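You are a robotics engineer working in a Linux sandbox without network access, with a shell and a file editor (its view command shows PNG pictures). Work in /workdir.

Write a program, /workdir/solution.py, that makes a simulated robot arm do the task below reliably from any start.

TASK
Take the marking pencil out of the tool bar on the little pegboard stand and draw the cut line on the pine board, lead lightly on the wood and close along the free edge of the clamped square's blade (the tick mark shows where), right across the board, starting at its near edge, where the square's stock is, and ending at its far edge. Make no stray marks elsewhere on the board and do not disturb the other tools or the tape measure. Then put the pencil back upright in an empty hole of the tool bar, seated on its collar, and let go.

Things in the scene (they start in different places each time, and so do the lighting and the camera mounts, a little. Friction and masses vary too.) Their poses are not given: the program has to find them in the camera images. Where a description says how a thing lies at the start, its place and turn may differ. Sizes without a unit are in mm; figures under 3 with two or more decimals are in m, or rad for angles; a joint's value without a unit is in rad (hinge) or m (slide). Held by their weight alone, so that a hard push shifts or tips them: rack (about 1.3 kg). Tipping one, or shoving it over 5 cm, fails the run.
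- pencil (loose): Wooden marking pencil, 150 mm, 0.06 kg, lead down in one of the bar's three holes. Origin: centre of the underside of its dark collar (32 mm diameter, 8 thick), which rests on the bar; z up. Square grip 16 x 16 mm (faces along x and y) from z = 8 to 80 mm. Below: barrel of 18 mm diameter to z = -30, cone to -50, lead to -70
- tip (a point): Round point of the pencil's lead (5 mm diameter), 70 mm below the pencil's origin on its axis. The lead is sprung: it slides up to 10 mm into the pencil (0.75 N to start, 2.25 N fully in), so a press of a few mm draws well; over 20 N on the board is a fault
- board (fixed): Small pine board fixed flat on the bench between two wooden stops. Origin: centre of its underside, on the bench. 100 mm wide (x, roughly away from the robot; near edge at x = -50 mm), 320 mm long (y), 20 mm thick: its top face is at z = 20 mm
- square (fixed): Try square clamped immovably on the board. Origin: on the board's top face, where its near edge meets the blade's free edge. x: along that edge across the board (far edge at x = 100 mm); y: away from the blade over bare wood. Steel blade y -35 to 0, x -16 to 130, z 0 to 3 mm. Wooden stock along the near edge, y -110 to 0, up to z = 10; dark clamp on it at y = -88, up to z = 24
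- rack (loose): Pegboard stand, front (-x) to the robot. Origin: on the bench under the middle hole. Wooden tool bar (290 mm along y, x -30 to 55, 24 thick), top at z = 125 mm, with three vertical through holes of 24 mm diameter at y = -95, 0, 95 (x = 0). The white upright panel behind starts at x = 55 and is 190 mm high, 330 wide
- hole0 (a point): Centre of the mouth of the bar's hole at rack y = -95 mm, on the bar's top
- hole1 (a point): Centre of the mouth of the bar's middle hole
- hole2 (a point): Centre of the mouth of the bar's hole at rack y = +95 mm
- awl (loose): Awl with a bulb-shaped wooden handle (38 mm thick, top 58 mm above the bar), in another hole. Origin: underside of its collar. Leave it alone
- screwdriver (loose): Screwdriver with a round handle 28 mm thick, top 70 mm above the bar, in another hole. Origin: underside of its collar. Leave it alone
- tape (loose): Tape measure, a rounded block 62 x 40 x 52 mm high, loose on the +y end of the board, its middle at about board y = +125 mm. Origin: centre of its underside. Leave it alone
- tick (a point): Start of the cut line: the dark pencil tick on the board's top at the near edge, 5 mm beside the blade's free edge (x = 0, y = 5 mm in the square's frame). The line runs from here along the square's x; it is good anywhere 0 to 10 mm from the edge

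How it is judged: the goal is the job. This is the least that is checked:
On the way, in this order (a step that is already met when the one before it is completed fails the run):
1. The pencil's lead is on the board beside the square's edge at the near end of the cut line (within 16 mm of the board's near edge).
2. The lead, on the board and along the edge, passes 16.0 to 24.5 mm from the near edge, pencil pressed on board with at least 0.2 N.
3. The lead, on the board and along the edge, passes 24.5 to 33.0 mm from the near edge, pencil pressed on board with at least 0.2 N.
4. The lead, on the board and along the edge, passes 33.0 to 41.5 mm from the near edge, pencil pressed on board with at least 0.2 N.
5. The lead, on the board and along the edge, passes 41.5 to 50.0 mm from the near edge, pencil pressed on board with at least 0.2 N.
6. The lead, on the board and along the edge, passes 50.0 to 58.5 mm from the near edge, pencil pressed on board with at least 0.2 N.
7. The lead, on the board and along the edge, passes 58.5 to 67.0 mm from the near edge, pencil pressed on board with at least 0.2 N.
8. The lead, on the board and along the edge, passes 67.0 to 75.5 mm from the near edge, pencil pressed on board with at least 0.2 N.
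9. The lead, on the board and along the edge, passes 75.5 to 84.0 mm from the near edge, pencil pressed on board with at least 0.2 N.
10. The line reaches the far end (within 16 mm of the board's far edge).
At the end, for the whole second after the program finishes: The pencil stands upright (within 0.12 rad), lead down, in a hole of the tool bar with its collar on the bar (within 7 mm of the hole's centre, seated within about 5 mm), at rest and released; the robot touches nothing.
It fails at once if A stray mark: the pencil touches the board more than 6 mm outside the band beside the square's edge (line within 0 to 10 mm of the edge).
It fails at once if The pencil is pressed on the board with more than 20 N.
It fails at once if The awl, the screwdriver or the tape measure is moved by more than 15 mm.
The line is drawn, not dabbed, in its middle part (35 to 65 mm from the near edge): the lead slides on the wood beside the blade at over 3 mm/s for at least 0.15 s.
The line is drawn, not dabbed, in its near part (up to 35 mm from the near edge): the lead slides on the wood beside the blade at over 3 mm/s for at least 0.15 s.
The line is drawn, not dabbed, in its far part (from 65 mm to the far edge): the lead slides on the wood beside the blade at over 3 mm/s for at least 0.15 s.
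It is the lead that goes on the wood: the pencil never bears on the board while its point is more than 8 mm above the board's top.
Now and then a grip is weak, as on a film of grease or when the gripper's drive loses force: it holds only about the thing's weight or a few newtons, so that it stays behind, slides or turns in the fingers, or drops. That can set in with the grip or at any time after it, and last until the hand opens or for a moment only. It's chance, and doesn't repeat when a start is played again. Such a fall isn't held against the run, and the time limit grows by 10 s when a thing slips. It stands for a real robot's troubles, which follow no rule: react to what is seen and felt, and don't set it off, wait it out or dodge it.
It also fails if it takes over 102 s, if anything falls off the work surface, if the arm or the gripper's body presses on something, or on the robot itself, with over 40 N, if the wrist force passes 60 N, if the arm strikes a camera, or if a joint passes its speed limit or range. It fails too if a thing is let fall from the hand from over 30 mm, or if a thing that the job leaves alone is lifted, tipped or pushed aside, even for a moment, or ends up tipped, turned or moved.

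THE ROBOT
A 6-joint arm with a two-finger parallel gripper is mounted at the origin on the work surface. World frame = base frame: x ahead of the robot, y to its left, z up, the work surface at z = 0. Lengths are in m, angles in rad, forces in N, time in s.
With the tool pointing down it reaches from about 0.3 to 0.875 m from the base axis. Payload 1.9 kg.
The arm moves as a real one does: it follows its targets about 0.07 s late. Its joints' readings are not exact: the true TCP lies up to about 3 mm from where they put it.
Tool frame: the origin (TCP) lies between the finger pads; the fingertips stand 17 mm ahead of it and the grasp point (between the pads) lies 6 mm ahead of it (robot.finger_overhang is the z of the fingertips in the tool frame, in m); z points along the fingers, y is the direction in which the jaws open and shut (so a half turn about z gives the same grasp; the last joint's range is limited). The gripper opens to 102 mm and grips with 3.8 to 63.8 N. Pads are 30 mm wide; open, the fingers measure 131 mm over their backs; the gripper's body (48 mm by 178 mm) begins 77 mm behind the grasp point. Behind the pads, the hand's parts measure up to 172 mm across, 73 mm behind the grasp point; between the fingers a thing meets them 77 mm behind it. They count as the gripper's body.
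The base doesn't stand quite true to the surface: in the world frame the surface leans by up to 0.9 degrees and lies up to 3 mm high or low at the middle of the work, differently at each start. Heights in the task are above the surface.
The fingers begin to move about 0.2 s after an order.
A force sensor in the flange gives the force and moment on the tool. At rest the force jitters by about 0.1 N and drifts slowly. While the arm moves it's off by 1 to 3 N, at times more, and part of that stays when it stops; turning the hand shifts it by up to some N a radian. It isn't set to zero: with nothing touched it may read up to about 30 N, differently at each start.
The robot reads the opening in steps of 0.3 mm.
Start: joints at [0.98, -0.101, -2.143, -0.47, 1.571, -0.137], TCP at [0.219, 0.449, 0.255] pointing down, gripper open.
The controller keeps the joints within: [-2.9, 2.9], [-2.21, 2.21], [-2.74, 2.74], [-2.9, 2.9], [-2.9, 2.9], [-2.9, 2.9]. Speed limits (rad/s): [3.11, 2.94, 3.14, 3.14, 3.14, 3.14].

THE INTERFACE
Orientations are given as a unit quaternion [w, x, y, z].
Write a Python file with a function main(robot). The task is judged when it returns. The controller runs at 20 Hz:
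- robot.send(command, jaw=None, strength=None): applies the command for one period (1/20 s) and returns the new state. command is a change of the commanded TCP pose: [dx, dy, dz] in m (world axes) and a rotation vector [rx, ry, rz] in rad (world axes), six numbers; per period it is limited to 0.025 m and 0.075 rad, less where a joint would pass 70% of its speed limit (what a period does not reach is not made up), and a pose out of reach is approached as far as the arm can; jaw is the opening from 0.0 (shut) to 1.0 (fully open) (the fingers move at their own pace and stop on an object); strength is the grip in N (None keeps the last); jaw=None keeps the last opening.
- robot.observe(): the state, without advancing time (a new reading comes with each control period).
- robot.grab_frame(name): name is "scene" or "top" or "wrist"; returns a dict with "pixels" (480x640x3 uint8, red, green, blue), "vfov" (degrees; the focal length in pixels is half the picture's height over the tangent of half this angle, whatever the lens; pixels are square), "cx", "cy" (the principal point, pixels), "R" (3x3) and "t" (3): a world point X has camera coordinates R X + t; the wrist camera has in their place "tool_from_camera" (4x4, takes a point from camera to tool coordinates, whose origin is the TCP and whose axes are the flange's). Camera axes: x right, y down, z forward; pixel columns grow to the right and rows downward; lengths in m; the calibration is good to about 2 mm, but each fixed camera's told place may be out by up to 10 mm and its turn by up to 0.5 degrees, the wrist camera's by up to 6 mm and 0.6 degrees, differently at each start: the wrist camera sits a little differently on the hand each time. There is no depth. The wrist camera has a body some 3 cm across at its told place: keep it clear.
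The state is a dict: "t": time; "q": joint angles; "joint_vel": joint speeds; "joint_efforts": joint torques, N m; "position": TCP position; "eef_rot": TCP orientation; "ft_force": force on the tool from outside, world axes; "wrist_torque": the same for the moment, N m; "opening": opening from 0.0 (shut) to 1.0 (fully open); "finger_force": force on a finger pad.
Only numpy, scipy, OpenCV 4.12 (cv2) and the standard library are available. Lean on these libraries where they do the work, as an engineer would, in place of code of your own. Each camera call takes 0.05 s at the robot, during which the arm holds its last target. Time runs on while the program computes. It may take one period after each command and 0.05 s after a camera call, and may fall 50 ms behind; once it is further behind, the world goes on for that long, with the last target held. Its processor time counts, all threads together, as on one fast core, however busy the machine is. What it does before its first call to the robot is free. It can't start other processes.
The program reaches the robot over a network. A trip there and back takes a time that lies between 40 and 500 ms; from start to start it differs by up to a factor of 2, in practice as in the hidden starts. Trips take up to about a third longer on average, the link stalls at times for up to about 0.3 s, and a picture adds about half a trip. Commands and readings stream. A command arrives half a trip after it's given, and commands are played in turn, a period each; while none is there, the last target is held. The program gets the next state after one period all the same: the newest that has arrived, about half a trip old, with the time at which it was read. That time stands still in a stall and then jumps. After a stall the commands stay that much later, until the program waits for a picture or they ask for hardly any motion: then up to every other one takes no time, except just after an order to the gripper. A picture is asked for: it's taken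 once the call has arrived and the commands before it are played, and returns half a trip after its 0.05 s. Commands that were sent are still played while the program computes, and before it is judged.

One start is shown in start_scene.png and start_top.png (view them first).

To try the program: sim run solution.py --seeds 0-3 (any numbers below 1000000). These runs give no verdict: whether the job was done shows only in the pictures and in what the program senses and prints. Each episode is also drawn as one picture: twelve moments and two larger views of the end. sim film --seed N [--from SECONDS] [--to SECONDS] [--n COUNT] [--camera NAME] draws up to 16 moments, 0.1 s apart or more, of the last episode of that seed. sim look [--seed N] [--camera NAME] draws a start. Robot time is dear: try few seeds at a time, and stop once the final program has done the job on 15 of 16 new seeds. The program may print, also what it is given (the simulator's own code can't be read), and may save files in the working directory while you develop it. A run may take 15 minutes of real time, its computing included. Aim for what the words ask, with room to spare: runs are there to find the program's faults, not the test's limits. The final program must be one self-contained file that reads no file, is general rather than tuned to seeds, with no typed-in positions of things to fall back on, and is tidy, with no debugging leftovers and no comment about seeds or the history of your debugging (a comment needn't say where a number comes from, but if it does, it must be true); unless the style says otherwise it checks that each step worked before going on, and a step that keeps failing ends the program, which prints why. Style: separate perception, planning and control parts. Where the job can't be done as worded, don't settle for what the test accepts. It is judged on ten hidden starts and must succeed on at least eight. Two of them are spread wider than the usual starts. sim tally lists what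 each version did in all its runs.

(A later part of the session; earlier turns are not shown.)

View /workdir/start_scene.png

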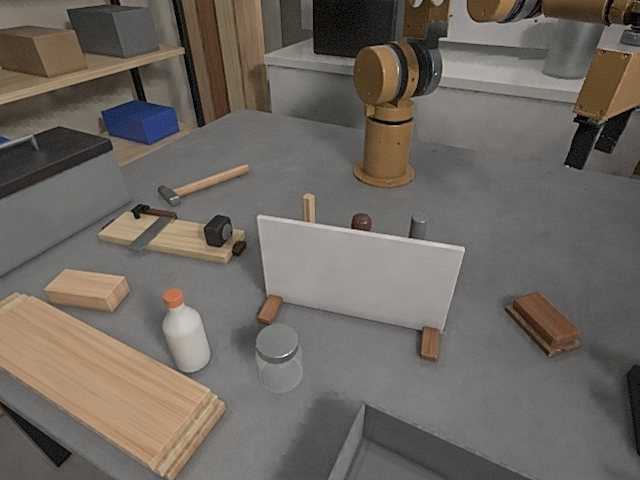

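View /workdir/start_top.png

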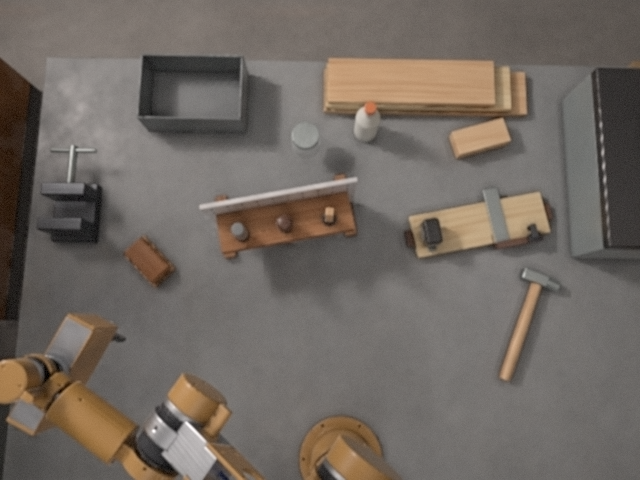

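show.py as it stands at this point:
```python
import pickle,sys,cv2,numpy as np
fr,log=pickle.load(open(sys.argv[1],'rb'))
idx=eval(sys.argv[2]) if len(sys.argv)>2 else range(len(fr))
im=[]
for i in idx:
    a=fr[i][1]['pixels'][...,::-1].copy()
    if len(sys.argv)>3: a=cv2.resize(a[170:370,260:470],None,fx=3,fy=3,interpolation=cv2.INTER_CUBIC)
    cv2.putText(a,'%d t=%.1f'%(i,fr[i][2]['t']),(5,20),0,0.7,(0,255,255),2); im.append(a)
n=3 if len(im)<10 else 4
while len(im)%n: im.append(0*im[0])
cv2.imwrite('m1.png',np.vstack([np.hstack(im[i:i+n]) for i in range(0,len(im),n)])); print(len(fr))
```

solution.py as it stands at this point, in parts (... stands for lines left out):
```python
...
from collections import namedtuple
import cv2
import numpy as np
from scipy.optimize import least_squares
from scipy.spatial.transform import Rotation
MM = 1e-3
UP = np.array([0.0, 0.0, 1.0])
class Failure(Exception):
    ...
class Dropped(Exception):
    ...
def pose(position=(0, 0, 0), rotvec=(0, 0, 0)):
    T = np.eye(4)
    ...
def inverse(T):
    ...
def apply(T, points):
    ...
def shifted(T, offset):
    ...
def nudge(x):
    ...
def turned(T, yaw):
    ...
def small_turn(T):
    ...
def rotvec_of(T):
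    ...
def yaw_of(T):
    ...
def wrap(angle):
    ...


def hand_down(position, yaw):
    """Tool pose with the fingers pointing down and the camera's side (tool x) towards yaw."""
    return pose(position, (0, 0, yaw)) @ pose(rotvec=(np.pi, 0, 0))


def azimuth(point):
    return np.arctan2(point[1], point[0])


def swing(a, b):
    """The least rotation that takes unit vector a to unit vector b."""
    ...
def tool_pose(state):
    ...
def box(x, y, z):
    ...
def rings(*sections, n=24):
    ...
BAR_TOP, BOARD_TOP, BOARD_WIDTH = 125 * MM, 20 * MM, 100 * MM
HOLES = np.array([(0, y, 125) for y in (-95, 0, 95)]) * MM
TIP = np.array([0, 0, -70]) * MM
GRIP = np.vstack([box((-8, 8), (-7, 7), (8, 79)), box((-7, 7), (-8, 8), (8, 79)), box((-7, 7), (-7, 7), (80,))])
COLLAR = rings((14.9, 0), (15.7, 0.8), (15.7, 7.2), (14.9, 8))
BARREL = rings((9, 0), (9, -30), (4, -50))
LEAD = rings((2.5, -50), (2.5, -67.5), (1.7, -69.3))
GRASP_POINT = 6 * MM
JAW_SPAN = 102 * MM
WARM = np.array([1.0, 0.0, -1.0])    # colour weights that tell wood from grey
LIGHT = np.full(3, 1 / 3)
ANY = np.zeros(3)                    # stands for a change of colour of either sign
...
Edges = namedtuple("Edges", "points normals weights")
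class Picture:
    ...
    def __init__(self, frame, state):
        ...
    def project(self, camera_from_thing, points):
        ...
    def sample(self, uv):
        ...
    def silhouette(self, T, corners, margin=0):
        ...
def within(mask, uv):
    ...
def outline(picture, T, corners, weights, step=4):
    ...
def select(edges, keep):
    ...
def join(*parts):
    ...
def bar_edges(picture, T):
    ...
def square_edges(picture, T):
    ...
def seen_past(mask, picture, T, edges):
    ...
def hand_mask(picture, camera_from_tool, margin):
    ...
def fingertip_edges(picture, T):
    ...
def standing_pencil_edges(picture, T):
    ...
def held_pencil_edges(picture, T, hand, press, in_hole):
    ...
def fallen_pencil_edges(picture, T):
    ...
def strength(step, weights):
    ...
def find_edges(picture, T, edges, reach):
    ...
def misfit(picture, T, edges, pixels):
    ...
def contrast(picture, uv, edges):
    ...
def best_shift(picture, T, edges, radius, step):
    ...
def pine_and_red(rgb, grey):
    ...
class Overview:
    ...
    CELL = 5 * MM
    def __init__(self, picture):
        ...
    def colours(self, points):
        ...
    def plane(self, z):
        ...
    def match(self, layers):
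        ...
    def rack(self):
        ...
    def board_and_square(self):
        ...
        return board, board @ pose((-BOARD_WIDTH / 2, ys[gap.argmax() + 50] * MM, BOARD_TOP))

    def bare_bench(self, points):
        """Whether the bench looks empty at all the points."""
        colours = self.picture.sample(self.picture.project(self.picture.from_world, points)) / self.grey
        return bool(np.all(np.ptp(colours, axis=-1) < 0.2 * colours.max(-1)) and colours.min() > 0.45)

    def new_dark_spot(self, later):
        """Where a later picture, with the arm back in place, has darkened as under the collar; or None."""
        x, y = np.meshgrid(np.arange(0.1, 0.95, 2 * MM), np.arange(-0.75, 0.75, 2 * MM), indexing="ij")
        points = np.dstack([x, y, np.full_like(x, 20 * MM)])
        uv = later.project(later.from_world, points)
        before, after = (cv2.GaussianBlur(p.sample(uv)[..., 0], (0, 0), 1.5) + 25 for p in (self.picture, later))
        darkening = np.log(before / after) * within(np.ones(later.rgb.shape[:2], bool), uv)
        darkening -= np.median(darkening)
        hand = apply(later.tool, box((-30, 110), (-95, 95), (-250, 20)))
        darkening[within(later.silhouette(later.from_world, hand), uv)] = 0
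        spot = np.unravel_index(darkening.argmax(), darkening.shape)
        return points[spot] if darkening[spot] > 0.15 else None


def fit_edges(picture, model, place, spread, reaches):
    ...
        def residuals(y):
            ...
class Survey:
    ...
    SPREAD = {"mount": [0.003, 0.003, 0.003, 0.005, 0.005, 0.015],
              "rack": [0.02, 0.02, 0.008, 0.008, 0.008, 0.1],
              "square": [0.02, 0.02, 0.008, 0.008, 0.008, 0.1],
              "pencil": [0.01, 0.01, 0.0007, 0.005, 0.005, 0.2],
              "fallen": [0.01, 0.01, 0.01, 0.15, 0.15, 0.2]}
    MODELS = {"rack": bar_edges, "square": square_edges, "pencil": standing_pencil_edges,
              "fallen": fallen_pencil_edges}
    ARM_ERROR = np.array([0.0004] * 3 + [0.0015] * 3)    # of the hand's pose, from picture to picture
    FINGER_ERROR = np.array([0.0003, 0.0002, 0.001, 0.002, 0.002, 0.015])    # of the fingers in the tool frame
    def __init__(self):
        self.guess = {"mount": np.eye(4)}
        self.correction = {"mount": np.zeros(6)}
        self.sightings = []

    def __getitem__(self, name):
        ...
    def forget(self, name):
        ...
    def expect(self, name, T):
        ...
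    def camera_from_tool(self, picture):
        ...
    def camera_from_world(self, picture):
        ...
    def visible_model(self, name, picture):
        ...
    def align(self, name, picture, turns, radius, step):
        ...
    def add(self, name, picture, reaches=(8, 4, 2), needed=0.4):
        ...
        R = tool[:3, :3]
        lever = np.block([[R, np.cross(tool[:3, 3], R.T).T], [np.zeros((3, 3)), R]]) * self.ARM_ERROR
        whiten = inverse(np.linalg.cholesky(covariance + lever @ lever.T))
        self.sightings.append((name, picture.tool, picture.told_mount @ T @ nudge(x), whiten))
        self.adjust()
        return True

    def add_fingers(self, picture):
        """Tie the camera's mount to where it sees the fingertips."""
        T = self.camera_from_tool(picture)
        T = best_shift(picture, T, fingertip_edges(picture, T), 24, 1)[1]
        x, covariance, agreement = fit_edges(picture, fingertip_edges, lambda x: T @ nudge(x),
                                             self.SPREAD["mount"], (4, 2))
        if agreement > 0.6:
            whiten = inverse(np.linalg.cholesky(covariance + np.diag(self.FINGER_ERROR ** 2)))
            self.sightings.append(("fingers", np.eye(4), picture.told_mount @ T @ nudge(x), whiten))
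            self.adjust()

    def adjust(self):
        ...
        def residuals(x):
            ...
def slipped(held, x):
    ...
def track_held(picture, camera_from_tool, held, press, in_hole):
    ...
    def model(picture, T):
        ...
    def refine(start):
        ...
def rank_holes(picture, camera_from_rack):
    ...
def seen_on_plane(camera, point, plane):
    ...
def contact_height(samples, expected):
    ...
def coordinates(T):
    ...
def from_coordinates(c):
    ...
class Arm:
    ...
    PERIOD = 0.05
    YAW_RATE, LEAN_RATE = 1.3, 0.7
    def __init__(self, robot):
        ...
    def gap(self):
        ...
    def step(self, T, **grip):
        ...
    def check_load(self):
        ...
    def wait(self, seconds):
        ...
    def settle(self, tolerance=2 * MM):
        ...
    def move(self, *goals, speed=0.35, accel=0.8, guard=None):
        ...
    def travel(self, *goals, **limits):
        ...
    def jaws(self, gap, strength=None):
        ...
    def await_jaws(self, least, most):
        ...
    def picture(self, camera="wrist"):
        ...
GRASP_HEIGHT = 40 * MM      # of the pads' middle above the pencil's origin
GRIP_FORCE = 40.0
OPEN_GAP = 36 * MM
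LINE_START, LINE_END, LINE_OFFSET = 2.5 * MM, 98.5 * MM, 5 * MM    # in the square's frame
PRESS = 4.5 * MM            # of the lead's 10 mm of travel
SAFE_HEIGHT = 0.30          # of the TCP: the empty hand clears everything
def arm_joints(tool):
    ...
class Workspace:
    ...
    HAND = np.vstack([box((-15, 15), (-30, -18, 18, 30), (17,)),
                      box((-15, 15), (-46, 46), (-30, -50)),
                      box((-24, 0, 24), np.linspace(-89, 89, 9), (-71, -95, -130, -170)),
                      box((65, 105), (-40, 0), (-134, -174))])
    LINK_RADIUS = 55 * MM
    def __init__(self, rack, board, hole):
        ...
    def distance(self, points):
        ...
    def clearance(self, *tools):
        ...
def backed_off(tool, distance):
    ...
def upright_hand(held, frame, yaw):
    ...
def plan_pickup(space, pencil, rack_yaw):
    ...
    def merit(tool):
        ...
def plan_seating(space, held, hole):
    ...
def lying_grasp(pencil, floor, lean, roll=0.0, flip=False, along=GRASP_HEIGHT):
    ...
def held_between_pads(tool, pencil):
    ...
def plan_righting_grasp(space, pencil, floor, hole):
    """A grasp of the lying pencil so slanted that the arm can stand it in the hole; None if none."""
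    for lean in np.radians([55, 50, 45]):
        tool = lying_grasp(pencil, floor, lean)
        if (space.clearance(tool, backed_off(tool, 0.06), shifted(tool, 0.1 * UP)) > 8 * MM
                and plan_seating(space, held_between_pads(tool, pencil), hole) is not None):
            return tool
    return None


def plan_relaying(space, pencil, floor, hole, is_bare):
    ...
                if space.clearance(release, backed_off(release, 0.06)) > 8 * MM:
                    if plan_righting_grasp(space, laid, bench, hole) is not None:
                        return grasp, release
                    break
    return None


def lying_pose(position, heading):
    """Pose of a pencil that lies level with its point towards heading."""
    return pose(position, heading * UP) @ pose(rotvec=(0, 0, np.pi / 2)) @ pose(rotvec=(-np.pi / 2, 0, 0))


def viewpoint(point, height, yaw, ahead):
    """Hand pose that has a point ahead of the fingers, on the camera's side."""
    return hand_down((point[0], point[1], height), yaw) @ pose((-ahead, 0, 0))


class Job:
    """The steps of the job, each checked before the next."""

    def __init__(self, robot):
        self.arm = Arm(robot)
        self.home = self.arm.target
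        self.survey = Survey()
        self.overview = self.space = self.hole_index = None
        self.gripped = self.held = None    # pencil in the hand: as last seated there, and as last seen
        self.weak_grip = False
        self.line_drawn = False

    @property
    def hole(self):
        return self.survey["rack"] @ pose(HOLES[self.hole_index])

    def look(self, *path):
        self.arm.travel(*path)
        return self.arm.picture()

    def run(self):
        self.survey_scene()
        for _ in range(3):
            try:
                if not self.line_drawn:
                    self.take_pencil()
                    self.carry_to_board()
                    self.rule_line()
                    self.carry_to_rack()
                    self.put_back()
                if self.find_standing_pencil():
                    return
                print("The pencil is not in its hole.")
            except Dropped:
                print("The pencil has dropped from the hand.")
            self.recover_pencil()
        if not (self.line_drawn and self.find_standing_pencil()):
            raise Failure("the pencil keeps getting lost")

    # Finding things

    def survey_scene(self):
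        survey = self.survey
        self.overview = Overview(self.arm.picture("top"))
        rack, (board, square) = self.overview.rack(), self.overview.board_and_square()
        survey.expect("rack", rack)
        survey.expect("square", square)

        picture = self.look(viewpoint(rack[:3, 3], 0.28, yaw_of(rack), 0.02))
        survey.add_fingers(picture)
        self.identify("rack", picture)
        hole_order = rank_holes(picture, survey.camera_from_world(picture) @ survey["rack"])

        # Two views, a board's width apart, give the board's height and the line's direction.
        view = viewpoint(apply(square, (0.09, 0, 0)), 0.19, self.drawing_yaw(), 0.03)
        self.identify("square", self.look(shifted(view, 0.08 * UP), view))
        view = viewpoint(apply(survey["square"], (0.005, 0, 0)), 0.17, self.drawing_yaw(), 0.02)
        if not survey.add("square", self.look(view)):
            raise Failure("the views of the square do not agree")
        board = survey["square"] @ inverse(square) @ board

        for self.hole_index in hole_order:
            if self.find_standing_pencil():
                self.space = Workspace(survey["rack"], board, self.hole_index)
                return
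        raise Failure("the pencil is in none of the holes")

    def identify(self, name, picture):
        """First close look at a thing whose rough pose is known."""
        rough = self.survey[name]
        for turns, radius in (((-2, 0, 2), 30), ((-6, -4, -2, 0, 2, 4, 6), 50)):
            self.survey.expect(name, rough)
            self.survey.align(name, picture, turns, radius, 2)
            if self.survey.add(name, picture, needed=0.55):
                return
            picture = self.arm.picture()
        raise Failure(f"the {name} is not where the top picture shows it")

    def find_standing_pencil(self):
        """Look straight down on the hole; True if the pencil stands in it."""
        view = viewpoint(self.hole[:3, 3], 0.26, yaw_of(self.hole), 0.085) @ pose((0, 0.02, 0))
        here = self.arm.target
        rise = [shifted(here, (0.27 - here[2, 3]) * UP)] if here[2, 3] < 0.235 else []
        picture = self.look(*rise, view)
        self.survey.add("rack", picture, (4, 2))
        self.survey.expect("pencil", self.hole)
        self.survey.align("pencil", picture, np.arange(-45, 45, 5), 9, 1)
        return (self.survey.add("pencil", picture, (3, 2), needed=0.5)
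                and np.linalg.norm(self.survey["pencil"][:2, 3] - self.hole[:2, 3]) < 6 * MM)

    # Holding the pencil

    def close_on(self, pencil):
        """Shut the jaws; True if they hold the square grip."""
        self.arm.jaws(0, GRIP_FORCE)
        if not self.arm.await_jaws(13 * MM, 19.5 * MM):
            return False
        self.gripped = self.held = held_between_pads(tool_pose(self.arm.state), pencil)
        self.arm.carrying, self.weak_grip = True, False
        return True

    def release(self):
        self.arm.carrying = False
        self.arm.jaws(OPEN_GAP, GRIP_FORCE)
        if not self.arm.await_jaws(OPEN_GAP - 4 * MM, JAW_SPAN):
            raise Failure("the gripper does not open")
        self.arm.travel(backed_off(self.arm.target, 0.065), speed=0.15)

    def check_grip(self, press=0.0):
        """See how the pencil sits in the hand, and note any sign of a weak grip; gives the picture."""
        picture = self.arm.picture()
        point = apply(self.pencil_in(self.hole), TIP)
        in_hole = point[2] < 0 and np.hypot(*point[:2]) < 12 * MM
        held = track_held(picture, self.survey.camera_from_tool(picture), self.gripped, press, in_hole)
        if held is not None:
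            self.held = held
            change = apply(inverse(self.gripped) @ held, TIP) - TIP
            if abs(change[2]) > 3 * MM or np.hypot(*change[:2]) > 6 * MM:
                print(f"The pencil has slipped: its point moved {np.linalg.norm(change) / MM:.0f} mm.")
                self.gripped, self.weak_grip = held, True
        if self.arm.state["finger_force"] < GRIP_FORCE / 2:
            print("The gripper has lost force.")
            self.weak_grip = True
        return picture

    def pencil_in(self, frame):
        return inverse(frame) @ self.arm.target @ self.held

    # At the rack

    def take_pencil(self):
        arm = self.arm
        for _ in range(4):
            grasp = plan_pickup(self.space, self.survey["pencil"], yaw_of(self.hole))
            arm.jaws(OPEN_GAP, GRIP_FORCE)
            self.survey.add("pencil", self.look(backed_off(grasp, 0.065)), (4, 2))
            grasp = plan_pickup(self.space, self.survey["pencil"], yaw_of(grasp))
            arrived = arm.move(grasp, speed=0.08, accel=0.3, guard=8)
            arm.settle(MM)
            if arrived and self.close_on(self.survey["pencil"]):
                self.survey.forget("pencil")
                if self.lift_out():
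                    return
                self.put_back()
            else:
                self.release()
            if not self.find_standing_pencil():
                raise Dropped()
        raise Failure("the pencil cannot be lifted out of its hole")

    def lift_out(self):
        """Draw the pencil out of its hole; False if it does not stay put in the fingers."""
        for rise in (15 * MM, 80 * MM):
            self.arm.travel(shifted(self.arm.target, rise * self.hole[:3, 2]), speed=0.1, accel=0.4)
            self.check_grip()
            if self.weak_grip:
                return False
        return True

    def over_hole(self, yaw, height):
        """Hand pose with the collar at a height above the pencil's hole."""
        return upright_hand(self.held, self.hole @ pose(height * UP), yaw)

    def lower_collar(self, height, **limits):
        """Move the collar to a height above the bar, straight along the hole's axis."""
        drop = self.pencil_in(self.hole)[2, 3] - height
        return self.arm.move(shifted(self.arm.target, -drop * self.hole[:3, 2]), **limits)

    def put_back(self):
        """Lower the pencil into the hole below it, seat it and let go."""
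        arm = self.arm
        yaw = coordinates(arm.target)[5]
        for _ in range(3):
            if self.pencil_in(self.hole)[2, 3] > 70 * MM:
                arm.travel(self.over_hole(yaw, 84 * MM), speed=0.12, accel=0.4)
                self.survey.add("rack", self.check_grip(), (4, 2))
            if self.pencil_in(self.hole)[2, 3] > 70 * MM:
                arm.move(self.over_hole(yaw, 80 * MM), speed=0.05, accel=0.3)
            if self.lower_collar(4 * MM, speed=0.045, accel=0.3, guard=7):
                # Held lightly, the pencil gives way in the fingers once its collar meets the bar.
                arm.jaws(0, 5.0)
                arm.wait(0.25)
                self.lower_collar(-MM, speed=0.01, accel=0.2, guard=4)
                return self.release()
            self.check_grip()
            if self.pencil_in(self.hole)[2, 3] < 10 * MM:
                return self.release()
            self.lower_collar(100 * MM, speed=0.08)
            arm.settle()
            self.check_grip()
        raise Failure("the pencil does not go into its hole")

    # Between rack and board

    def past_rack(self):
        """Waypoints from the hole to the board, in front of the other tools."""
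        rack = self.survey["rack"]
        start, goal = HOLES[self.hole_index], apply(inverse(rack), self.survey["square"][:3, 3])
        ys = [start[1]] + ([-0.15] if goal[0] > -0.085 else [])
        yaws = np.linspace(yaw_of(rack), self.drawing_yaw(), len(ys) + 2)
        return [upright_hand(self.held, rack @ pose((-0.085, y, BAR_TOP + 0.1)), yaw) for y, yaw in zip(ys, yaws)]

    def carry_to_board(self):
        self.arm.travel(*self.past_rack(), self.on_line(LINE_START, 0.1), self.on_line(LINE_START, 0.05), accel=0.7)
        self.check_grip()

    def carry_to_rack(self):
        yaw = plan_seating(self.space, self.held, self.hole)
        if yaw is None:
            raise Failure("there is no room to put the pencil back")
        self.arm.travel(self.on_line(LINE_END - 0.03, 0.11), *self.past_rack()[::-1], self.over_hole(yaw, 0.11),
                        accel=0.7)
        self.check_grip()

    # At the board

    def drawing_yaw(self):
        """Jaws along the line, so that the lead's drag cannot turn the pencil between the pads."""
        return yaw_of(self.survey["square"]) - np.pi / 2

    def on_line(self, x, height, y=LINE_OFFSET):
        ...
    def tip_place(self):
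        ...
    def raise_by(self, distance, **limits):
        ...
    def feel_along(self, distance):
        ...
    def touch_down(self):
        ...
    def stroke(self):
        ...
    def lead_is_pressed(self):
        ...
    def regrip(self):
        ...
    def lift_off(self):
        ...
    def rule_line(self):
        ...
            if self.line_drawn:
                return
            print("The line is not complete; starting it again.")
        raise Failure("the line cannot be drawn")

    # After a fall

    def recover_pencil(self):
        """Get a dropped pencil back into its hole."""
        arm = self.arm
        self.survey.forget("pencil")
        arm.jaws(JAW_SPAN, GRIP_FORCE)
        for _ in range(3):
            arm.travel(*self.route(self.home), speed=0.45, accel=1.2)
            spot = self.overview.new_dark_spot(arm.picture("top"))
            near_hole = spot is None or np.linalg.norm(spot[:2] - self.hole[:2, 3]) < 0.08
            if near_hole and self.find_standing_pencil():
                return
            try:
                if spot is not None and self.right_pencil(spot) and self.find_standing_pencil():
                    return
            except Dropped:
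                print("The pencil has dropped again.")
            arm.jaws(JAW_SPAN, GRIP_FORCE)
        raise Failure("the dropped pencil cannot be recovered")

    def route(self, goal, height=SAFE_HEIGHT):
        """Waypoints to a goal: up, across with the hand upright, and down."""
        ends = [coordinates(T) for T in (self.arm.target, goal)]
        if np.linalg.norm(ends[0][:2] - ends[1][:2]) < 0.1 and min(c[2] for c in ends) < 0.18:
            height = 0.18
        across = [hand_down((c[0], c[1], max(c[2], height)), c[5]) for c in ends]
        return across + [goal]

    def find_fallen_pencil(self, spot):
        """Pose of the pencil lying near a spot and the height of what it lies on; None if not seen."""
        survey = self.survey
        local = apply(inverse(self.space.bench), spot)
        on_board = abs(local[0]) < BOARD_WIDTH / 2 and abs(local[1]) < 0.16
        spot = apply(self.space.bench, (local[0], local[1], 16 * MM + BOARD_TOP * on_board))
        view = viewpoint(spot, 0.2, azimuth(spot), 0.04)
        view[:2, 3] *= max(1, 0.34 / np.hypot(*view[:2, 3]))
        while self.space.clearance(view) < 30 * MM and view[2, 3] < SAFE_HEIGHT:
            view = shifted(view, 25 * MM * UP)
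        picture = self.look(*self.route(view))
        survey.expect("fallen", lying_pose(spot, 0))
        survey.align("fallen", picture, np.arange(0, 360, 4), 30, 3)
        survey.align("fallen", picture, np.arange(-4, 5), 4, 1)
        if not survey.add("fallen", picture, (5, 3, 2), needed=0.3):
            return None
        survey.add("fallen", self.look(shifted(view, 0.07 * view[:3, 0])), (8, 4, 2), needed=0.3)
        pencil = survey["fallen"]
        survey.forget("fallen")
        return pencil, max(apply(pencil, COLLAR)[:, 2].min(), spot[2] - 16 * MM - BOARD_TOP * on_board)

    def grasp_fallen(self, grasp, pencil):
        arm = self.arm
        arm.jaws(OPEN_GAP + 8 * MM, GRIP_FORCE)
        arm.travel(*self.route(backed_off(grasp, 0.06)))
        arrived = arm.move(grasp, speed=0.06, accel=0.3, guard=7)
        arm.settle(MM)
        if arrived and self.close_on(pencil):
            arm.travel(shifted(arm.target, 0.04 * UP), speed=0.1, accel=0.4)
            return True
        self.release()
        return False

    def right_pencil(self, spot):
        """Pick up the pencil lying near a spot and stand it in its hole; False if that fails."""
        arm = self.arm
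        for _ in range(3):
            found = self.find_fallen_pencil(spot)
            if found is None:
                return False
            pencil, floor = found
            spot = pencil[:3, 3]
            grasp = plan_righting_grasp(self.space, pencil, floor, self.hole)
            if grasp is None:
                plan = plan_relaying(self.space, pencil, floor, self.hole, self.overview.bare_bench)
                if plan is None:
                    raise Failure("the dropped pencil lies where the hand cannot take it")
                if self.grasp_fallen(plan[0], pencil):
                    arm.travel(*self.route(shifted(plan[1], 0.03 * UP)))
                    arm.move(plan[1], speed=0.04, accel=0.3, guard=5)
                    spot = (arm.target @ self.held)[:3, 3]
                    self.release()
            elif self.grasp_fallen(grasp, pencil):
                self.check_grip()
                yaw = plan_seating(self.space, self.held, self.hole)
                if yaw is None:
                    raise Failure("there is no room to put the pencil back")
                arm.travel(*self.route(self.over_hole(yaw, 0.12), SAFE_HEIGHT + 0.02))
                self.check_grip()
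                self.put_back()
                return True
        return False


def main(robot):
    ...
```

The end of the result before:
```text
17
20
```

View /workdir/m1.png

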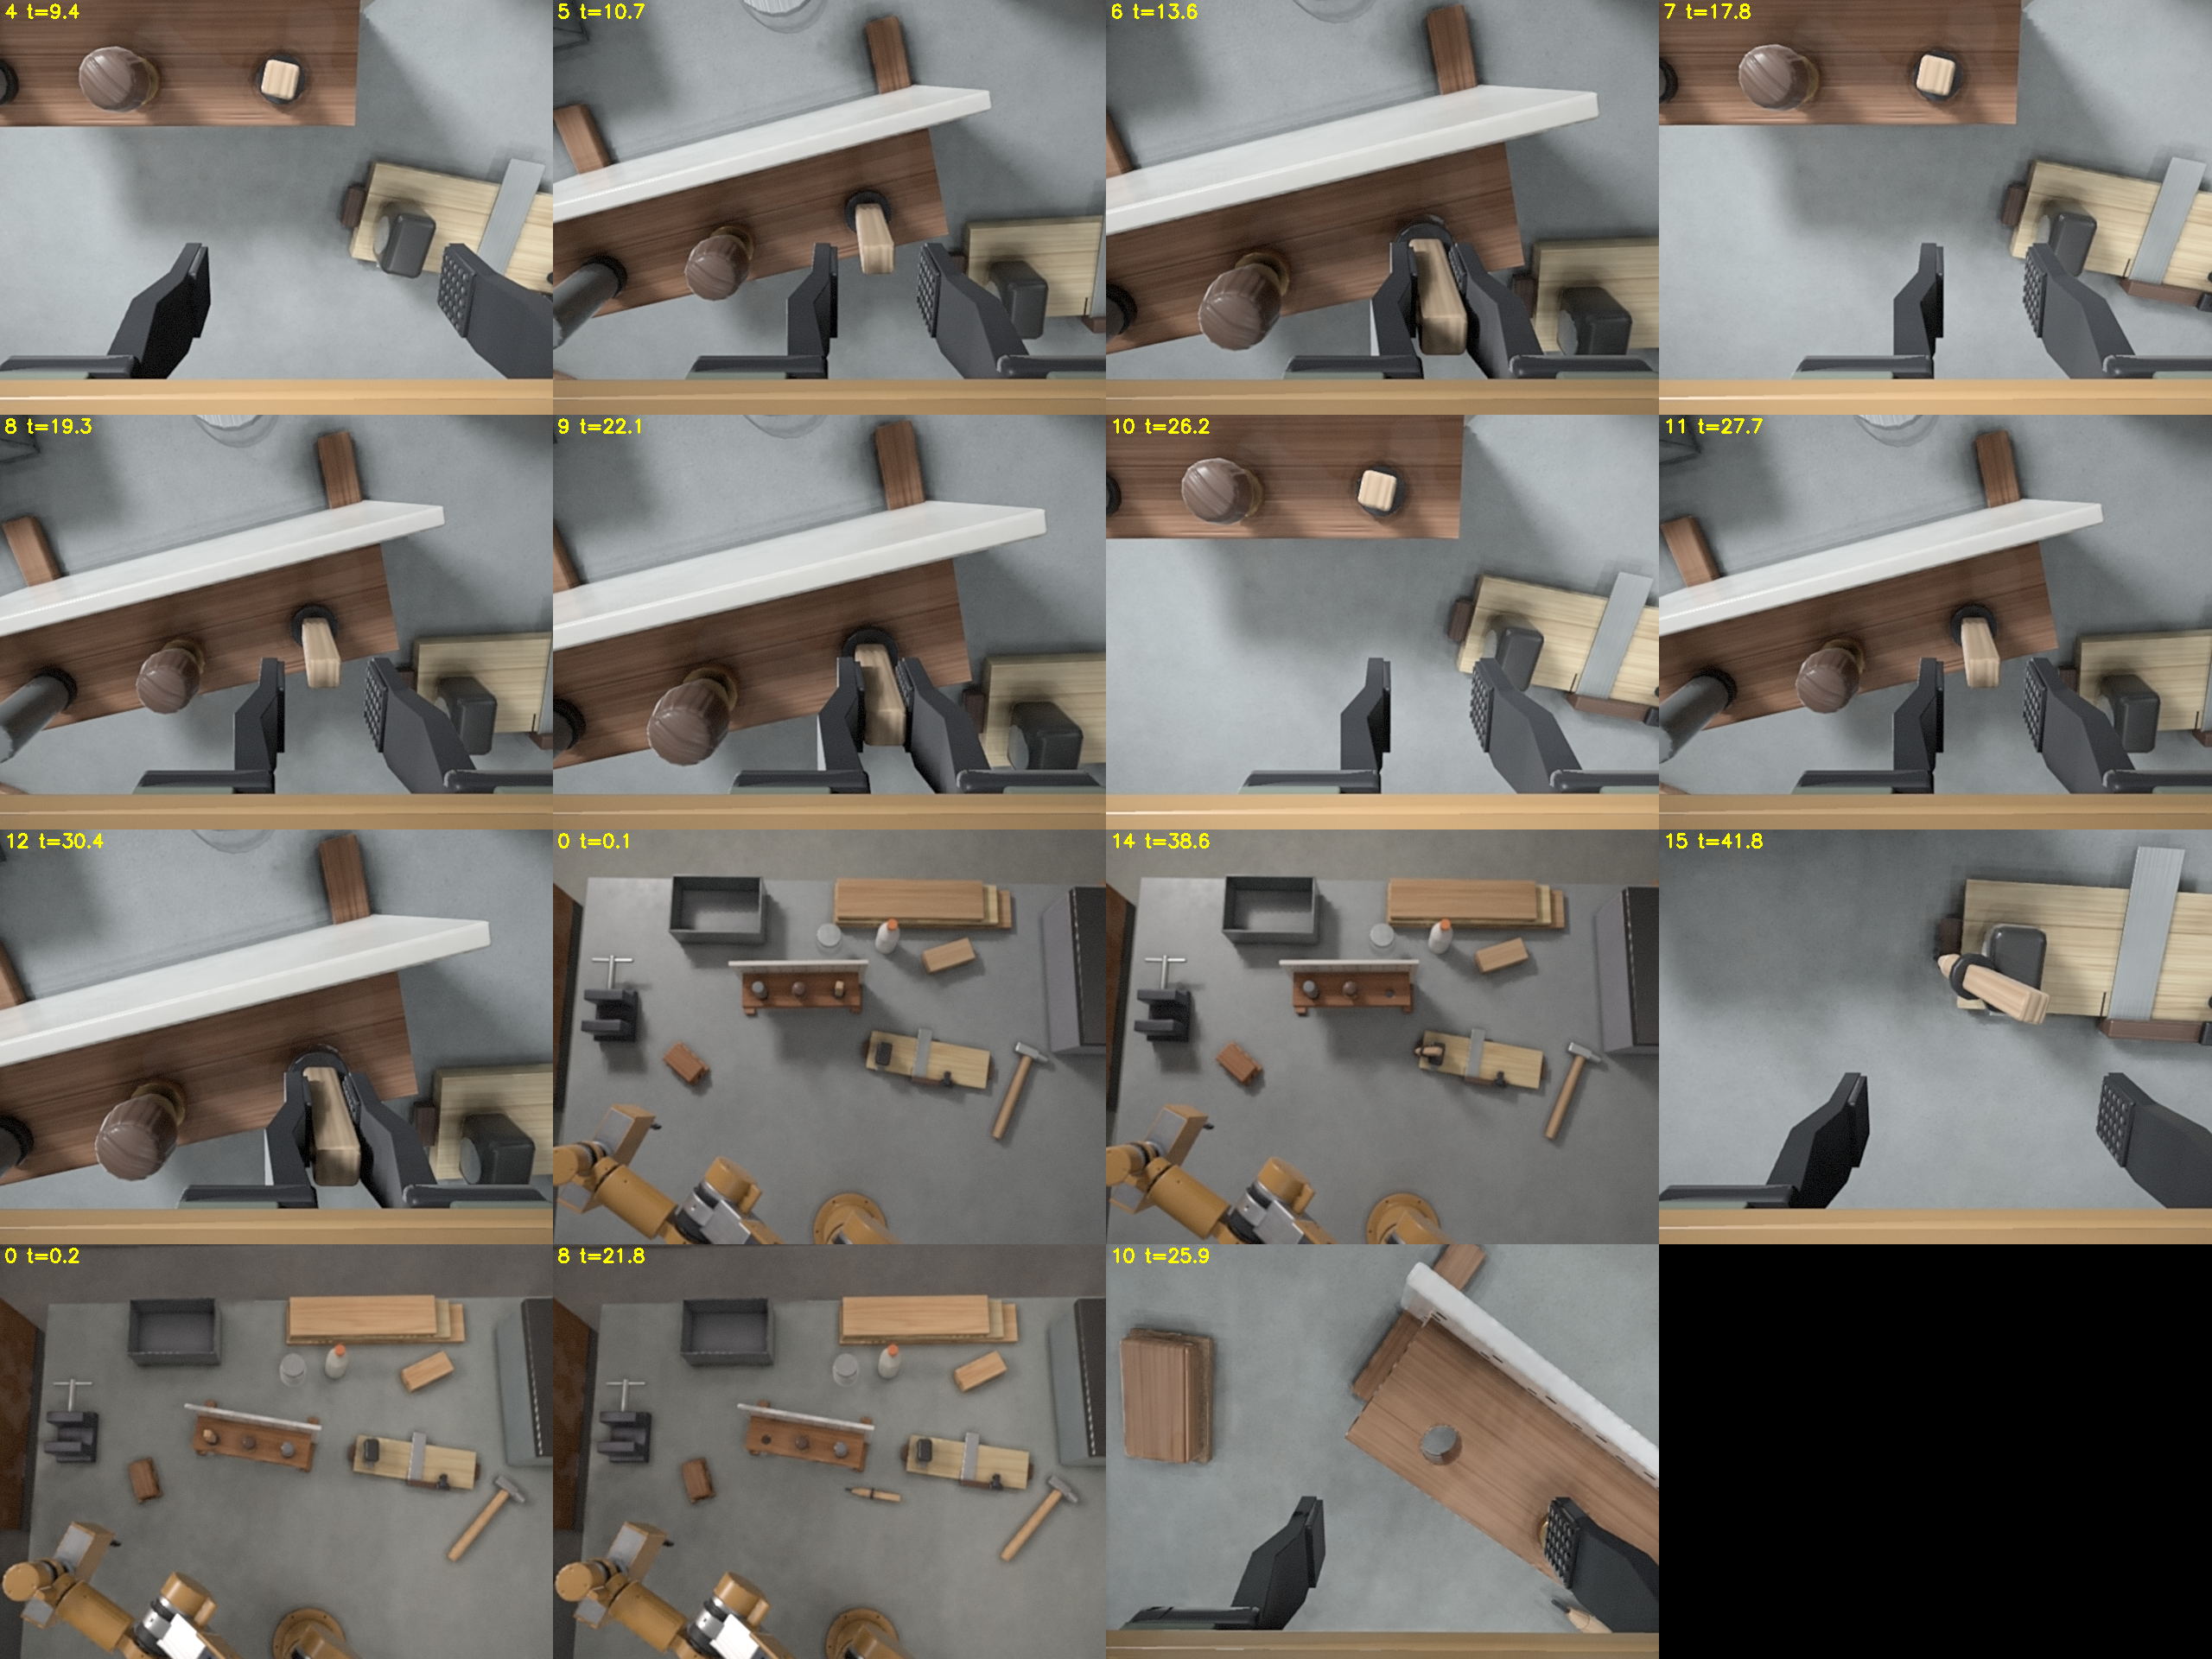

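```bash
cd /workdir; cat > t8.py <<'E'
exec(open('replay.py').read())
np.set_printoptions(precision=2)
fr,log=pickle.load(open('data/r_14659309283.pkl','rb')); P=[Picture(f[1],f[2]) for f in fr]
o=Overview(P[0]); S=Survey(); S.expect('rack',o.rack()); S.expect('square',o.board_and_square()[1])
S.add_fingers(P[1]); print(len(S.sightings),S.correction['mount']*1e3)
S.align('rack',P[1],(-2,0,2),30,2); S.add('rack',P[1]); S.align('square',P[2],(-2,0,2),30,2); S.add('square',P[2]); S.add('square',P[3]); print(S['rack'][:3,3]*1e3);S.add('rack',P[4],(4,2)); print(S['rack'][:3,3]*1e3,S.correction['mount']*1e3)
S.expect('pencil',S['rack']@pose(HOLES[0])); S.align('pencil',P[4],np.arange(-45,45,5),9,1); S.add('pencil',P[4],(3,2)); print(S['pencil'][:3,3]*1e3); print(S.add('pencil',P[5],(4,2)),S['pencil'][:3,3]*1e3)
for i in (1,4,5,6,7,8,9,10,11,12,13):
    p=P[i]; out=[]
    for n,sp,T0 in (('rack',[.01,.01,.001,.001,.001,.01],S['rack']@pose(HOLES[0])),('pencil',[.01,.01,.001,.01,.01,.1],S['pencil'])):
        T=S.camera_from_world(p)@S[n]; m=S.visible_model(n,p); T=best_shift(p,T,m(p,T),10,1)[1]
        x,c,a=fit_edges(p,m,lambda x:T@nudge(x),sp,(3,2)); W=inverse(S.camera_from_world(p))@T@nudge(x)@inverse(S[n])@T0
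        ray=W[:3,3]-inverse(S.camera_from_world(p))[:3,3]; q=W[:3,3]+ray*(T0[2,3]-W[2,3])/ray[2]
        out+=[n,q[:2]*1e3,round(a,2)]
    print(i,*out,p.tool[:3,3]*1e3,fr[i][2]['q'])
for c,k,s in log:
    if 11.9<s['t']<13.4 or 28.9<s['t']<29.8: print(round(s['t'],2),k,s['position']*1e3,s['ft_force'],round(s['opening']*102,1),round(s['finger_force'],1))
E
python3 t8.py
```

```text
0 [0. 0. 0. 0. 0. 0.]
[586.96 132.34   2.46]
[586.94 132.74   2.42] [-0.17 -0.14  0.7   0.59 -1.29  3.97]
[589.29  38.46 127.89]
True [588.32  38.81 127.88]
1 rack [588.06  38.48] 0.84 pencil [587.8   37.86] 0.87 [569.96 135.48 281.  ] [ 0.12  0.11 -1.86 -0.4   1.57  0.12]
4 rack [588.18  38.81] 1.0 pencil [588.3   39.07] 0.8 [504.8   15.76 261.02] [-0.1  -0.1  -2.12 -0.46  1.57 -0.13]
5 rack [588.89  38.35] 0.82 pencil [588.34  38.68] 0.9 [589.64  39.22 240.47] [-0.05  0.17 -1.91 -0.51  1.57  0.17]
Traceback (most recent call last):
  File "/workdir/t8.py", line 11, in <module>
    T=S.camera_from_world(p)@S[n]; m=S.visible_model(n,p); T=best_shift(p,T,m(p,T),10,1)[1]
                                                             ~~~~~~~~~~^^^^^^^^^^^^^^^^^
  File "<string>", line 296, in best_shift
  File "<string>", line 288, in contrast
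  File "<string>", line 143, in sample
ValueError: cannot reshape array of size 0 into shape (0,2)
```

```bash
cd /workdir; cat > t8.py <<'E'
exec(open('replay.py').read())
import glob
AG=[];_f=fit_edges
def fit_edges(*a):
    r=_f(*a);AG.append(round(float(r[2]),2));return r
for fn in sorted(glob.glob('data/r_*')):
    fr,log=pickle.load(open(fn,'rb')); print(fn)
    for i in range(1,6):
        S=Survey(); S.add_fingers(Picture(*fr[i][1:])); print('  ',AG[-1],S.correction['mount']*1e3,end='')
    print()
E
python3 t8.py; python3 show.py data/r_14659309283.pkl "[1,2,3]"
```

View /workdir/m1.png

```text
data/r_13400418148.pkl
   1.0 [-1.5  2.1  1.2 -0.1  0.2  3. ]   0.98 [-1.4  2.1  1.2 -0.1  0.3  2.2]   1.0 [-1.4  2.1  1.2 -0.1  0.3  2.3]   1.0 [-1.2  2.1  0.8 -0.2  0.1  2.6]   1.0 [-1.2  2.1  0.6 -0.2  0.1  2.4]
data/r_14160532130.pkl
   1.0 [-0.1  2.4  1.   0.4  0.1 -3.2]   1.0 [-0.1  2.5  1.1  0.3  0.1 -3.2]   1.0 [-0.1  2.5  1.1  0.4  0.1 -3.3]   1.0 [-0.2  2.5  1.   0.4  0.1 -3.5]   1.0 [-0.1  2.4  1.   0.3  0.2 -3.1]
data/r_14175409403.pkl
   1.0 [-2.  -1.9  1.2  0.2 -0.1  0.3]   1.0 [-2.  -1.9  1.2  0.3 -0.1  0. ]   1.0 [-2.  -1.9  1.3  0.2 -0.1  0.1]   1.0 [-2.  -1.9  1.3  0.2 -0.1  0.2]   1.0 [-2.  -1.9  1.2  0.2 -0.1  0.1]
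data/r_14195488328.pkl
   1.0 [ 1.8  4.5 -2.8 -0.5  0.1  1.7]   1.0 [ 1.8  4.5 -2.8 -0.5  0.1  1.7]   1.0 [ 1.8  4.5 -2.8 -0.6  0.1  1.8]   1.0 [ 1.8  4.5 -2.7 -0.6  0.1  1.7]   1.0 [ 1.8  4.5 -2.8 -0.5  0.1  1.8]
data/r_14381351009.pkl
   1.0 [ 3.1 -1.5 -1.7  0.1 -0.  -2. ]   1.0 [ 3.1 -1.5 -1.7  0.1 -0.  -1.9]   1.0 [ 3.  -1.4 -1.7  0.2 -0.  -1.8]   1.0 [ 3.  -1.4 -1.6  0.1 -0.  -1.8]   1.0 [ 3.1 -1.5 -1.8  0.1 -0.  -1.8]
data/r_14635883301.pkl
   1.0 [ 3.1 -1.5 -1.7  0.1 -0.1 -2. ]   1.0 [ 3.  -1.4 -1.6  0.1  0.  -1.8]   1.0 [ 3.  -1.4 -1.6  0.2 -0.  -1.7]   1.0 [ 3.1 -1.5 -1.7  0.1 -0.1 -1.8]   1.0 [ 3.2 -1.3 -1.8  0.1 -0.  -1.8]
data/r_14659309283.pkl
   0.57 [0. 0. 0. 0. 0. 0.]   1.0 [-3.4  1.2  2.8 -0.   0.3  0. ]   1.0 [-3.5  1.3  2.9 -0.1  0.2 -0.1]   1.0 [-3.4  1.2  2.7 -0.1  0.3 -0.3]   0.82 [-3.3  0.9  2.2  0.3 -0.   0.2]
20
```

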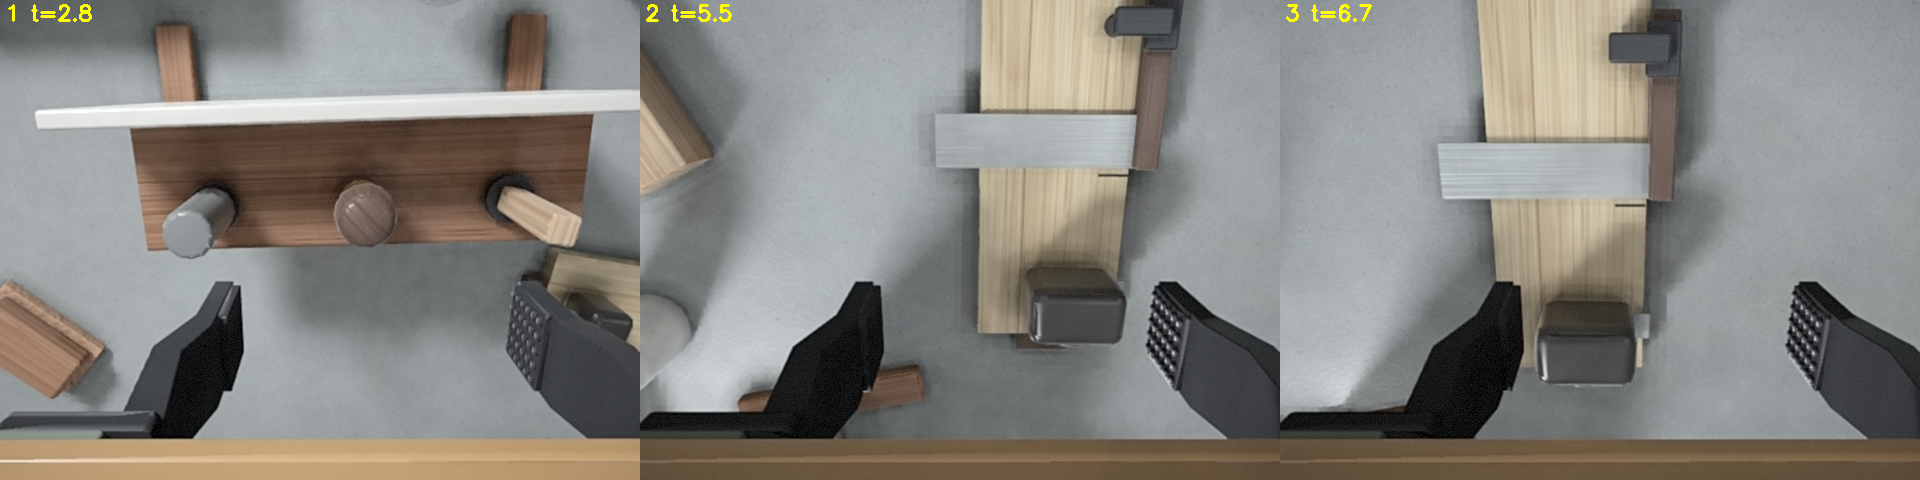

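```bash
cd /workdir; python3 - <<'E'
s=open('solution.py').read()
def rep(a,b):
    global s
    assert s.count(a)==1,(s.count(a),a); s=s.replace(a,b)
rep('''        """Tie the camera's mount to where it sees the fingertips."""
        T = self''','''        """Tie the camera's mount to where it sees the fingertips, once a picture shows both well."""
        if self.mount_known:
            return
        T = self''')
rep('''        if agreement > 0.6:
            whiten''','''        if agreement > 0.8:
            self.mount_known = True
            whiten''')
rep('''        self.sightings = []
''','''        self.sightings = []
        self.mount_known = False
''')
rep('''        survey.add_fingers(picture)
        self.identify("rack"''','''        self.identify("rack"''')
rep('''        self.arm.travel(*path)
        return self.arm.picture()
''','''        self.arm.travel(*path)
        picture = self.arm.picture()
        self.survey.add_fingers(picture)
        return picture
''')
rep('''        survey.expect("square", square)
''','''        survey.expect("square", square)
        survey.add_fingers(self.arm.picture())
''')
rep('''        board = survey["square"] @ inverse(square) @ board
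''','''        if not survey.mount_known:
            raise Failure("the wrist camera cannot be calibrated on the fingertips")
        board = survey["square"] @ inverse(square) @ board
''')
rep('''    def new_dark_spot(self, later):''','''    def new_dark_spot(self, later, hole):''')
rep('''        hand = apply(later.tool, box((-30, 110), (-95, 95), (-250, 20)))
        darkening[within(later.silhouette(later.from_world, hand), uv)] = 0
''','''        hand = later.silhouette(later.from_world @ later.tool, box((-30, 110), (-95, 95), (-250, 20)))
        vacated = later.silhouette(later.from_world @ hole, rings((16, 0), (12, 80)), 9)
        darkening[within(hand | vacated, uv)] = 0
''')
a=s.index('    def past_rack(self):'); b=s.index('    # At the board')
s=s[:a]+'''    def rack_to_board(self):
        """Hand poses that carry the pencil over bare bench, in front of the tools and the tape."""
        rack, square = self.survey["rack"], self.survey["square"]
        points = taut([apply(rack, HOLES[self.hole_index] + (-0.1, 0, 0.1)), apply(rack, (-0.1, -0.16, 0.2)),
                       apply(self.space.bench, (-0.12, 0.15, 0.18)), apply(square, (-0.05, 0, 0.15))])
        walked = np.r_[0, np.cumsum(np.linalg.norm(np.diff(points, axis=0), axis=1))]
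        yaws = np.interp(walked, [0, walked[-1] + 0.05], [yaw_of(rack), self.drawing_yaw()])
        return [upright_hand(self.held, pose(within_reach(point, 0.32)), yaw) for point, yaw in zip(points, yaws)]

    def carry_to_board(self):
        self.arm.travel(*self.rack_to_board(), self.on_line(LINE_START, 0.05), speed=0.3, accel=0.7)
        self.check_grip()

    def carry_to_rack(self):
        self.arm.travel(self.on_line(LINE_END - 0.02, 0.07), *self.rack_to_board()[::-1],
                        self.over_hole(self.seating_yaw(), 0.105), speed=0.3, accel=0.7)
        self.check_grip()

'''+s[b:]
rep('''    def over_hole(self''','''    def seating_yaw(self):
        yaw = plan_seating(self.space, self.held, self.hole)
        if yaw is None:
            raise Failure("there is no room to put the pencil back")
        return yaw

    def over_hole(self''')
rep('''                yaw = plan_seating(self.space, self.held, self.hole)
                if yaw is None:
                    raise Failure("there is no room to put the pencil back")
                arm.travel(*self.route(self.over_hole(yaw, 0.12), SAFE_HEIGHT + 0.02))''','''                arm.travel(*self.route(self.over_hole(self.seating_yaw(), 0.11), SAFE_HEIGHT + 0.02))''')
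rep('''class Job:''','''def within_reach(point, least):
    """The point, moved outwards if it is nearer than least to the base's axis."""
    return np.r_[point[:2] * max(1, least / np.hypot(*point[:2])), point[2]]


def taut(points):
    """The waypoints, running from the robot's left to its right, less those that bulge away from it."""
    kept = []
    for point in points:
        while len(kept) > 1 and np.cross(kept[-1] - kept[-2], point - kept[-1])[2] < 0:
            kept.pop()
        kept.append(point)
    return kept


class Job:''')
rep('''def lying_pose(position, heading):
    """Pose of a pencil that lies level with its point towards heading."""
    return pose(position, heading * UP) @ pose(rotvec=(0, 0, np.pi / 2)) @ pose(rotvec=(-np.pi / 2, 0, 0))
''','''def lying_pose(position, heading, slope=0.0):
    """Pose of a pencil that lies with its point towards heading and its top end raised by slope."""
    return pose(position, (heading + np.pi / 2) * UP) @ pose(rotvec=(slope - np.pi / 2, 0, 0))
''')
rep('''    for lean in np.radians([55, 50, 45]):
        tool = lying_grasp(pencil, floor, lean)
''','''    for slant in np.radians([40, 45, 50]):
        tool = lying_grasp(pencil, floor, max(np.arccos(pencil[2, 2]) - slant, 0))
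''')
a=s.index('    def recover_pencil(self):'); b=s.index('    def route(self')
s=s[:a]+'''    def recover_pencil(self):
        """Get a dropped pencil back into its hole."""
        arm = self.arm
        self.survey.forget("pencil")
        for _ in range(3):
            arm.jaws(JAW_SPAN if arm.target[2, 3] > 0.24 else OPEN_GAP, GRIP_FORCE)
            if np.linalg.norm(arm.target[:2, 3] - self.hole[:2, 3]) < 0.03 and self.find_standing_pencil():
                return
            arm.travel(*self.route(self.home), speed=0.45, accel=1.2)
            arm.jaws(JAW_SPAN)
            spot = self.overview.new_dark_spot(arm.picture("top"), self.hole)
            try:
                if spot is not None:
                    self.right_pencil(spot)
                if self.find_standing_pencil():
                    return
            except Dropped:
                print("The pencil has dropped again.")
        raise Failure("the dropped pencil cannot be recovered")

'''.replace('''            arm.jaws(JAW_SPAN if arm.target[2, 3] > 0.24 else OPEN_GAP, GRIP_FORCE)
''','''            arm.jaws(OPEN_GAP, GRIP_FORCE)
''')+s[b:]
a=s.index('    def find_fallen_pencil'); b=s.index('    def grasp_fallen')
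s=s[:a]+'''    def find_fallen_pencil(self, spot):
        """Pose of the pencil lying near a spot and the height of what it lies on; None if not seen."""
        survey = self.survey
        x, y, _ = apply(inverse(self.space.bench), spot)
        bench = apply(self.space.bench, (x, y, 0))
        on_board = abs(x) < BOARD_WIDTH / 2 and abs(y) < 0.16
        view = viewpoint(bench, 0.2, azimuth(bench), 0.04)
        view[:3, 3] = within_reach(view[:3, 3], 0.34)
        while self.space.clearance(view) < 30 * MM and view[2, 3] < SAFE_HEIGHT:
            view = shifted(view, 25 * MM * UP)
        picture = self.look(*self.route(view))
        if not survey.search_fallen(picture, bench + BOARD_TOP * on_board * UP):
            return None
        survey.add("fallen", self.look(shifted(view, 0.07 * view[:3, 0])), (8, 4, 2), needed=0.3)
        survey.forget("fallen")
        pencil = survey["fallen"]
        lowest = min(apply(pencil, solid)[:, 2].min() for solid in (COLLAR, GRIP))
        return pencil, max(lowest, bench[2] - 2 * MM)

'''+s[b:]
rep('''    def add_fingers(self''','''    def search_fallen(self, picture, ground):
        """Find the pencil lying, or propped up, with its collar over a point on the ground."""
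        results = []
        for slope in np.radians([0, 30, 55, -20]):
            self.expect("fallen", lying_pose(ground + (16 * MM + 0.06 * abs(np.sin(slope))) * UP, 0, slope))
            self.align("fallen", picture, np.arange(0, 360, 4), 33, 3)
            self.align("fallen", picture, np.arange(-4, 5), 4, 1)
            T = self.camera_from_world(picture) @ self["fallen"]
            x, _, agreement = fit_edges(picture, self.visible_model("fallen", picture), lambda x: T @ nudge(x),
                                        self.SPREAD["fallen"], (6, 4, 3, 2))
            results.append((agreement, self["fallen"] @ nudge(x)))
            if agreement > 0.65:
                break
        self.expect("fallen", max(results, key=lambda result: result[0])[1])
        return self.add("fallen", picture, (3, 2))

    def add_fingers(self''')
# lying_pose belongs with the geometry
a=s.index('def lying_pose'); b=s.index('def viewpoint'); lp=s[a:b]; s=s[:a]+s[b:]
rep('def azimuth(point):',lp+'def azimuth(point):')
rep('''stand it in its hole; False if that fails."""''','''stand it in its hole."""''')
rep('''            if found is None:
                return False
''','''            if found is None:
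                return
''')
rep('''                self.put_back()
                return True
        return False
''','''                return self.put_back()
''')
rep('''        arm.jaws(OPEN_GAP + 8 * MM, GRIP_FORCE)''','''        arm.jaws(OPEN_GAP, GRIP_FORCE)''')
open('solution.py','w').write(s)
E
cat > t9.py <<'E'
exec(open('replay.py').read())
AG=[];_f=fit_edges
def fit_edges(*a):
    r=_f(*a);AG.append(round(float(r[2]),2));return r
for fn,top,w in (('data/r_14635883301.pkl',8,None),('data/r_14659309283.pkl',14,15)):
    fr,log=pickle.load(open(fn,'rb')); P=[Picture(f[1],f[2]) for f in fr]
    o=Overview(P[0]); S=Survey(); S.add_fingers(P[2]); rack=o.rack(); board,sq=o.board_and_square()
    hole=rack@pose(HOLES[2 if w is None else 0]); spot=o.new_dark_spot(P[top],hole); print(spot*1e3)
    if w: 
        print(S.search_fallen(P[w],spot),AG,S['fallen'][:3]*1e3)
    W=Workspace(rack,board,2 if w is None else 0)
    print([p*1e3 for p in taut([apply(rack, HOLES[2] + (-0.1, 0, 0.1)), apply(rack, (-0.1, -0.16, 0.2)),apply(board, (-0.12, 0.15, 0.18)), apply(sq, (-0.05, 0, 0.15))])])
    # planner coverage
    rng=np.random.default_rng(0); c={'direct':0,'relay':0,'none':0}; tm=0;bad=[]
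    for k in range(60):
        p=lying_pose([rng.uniform(.26,.5),rng.uniform(-.3,.3),.016],rng.uniform(-3.14,3.14),-0.11)
        if W.distance(apply(p,box((0,),(0,),(-70,0,80)))).min()<0.012: continue
        t=time.process_time()
        if plan_righting_grasp(W,p,0,hole) is not None: c['direct']+=1
        elif plan_relaying(W,p,0,hole,o.bare_bench) is not None: c['relay']+=1
        else: c['none']+=1; bad.append(p[:2,3]*1e3)
        tm=max(tm,time.process_time()-t)
    print(c,tm,bad)
E
OMP_NUM_THREADS=1 python3 t9.py
```

```text
[368. -30.  20.]
[array([406.1, 244.5, 225. ]), array([366.2,  -7.4, 200. ]), array([ 363.1, -262.5,  170. ])]
{'direct': 1, 'relay': 25, 'none': 2} 0.198915473 [array([389.3, -34.3]), array([490.2, -78.4])]
[448. -48.  20.]
True [1.0, 1.0, 0.25, 0.69, 0.69] [[-938.4 -327.3 -111.2  447. ]
 [ 345.2 -870.6 -350.4  -48.6]
 [  17.9 -367.2  930.    71.1]]
[array([490., 230., 225.]), array([344.9, -33.1, 180. ]), array([ 346.7, -149.8,  170. ])]
{'direct': 4, 'relay': 24, 'none': 0} 0.15485718899999945 []
```

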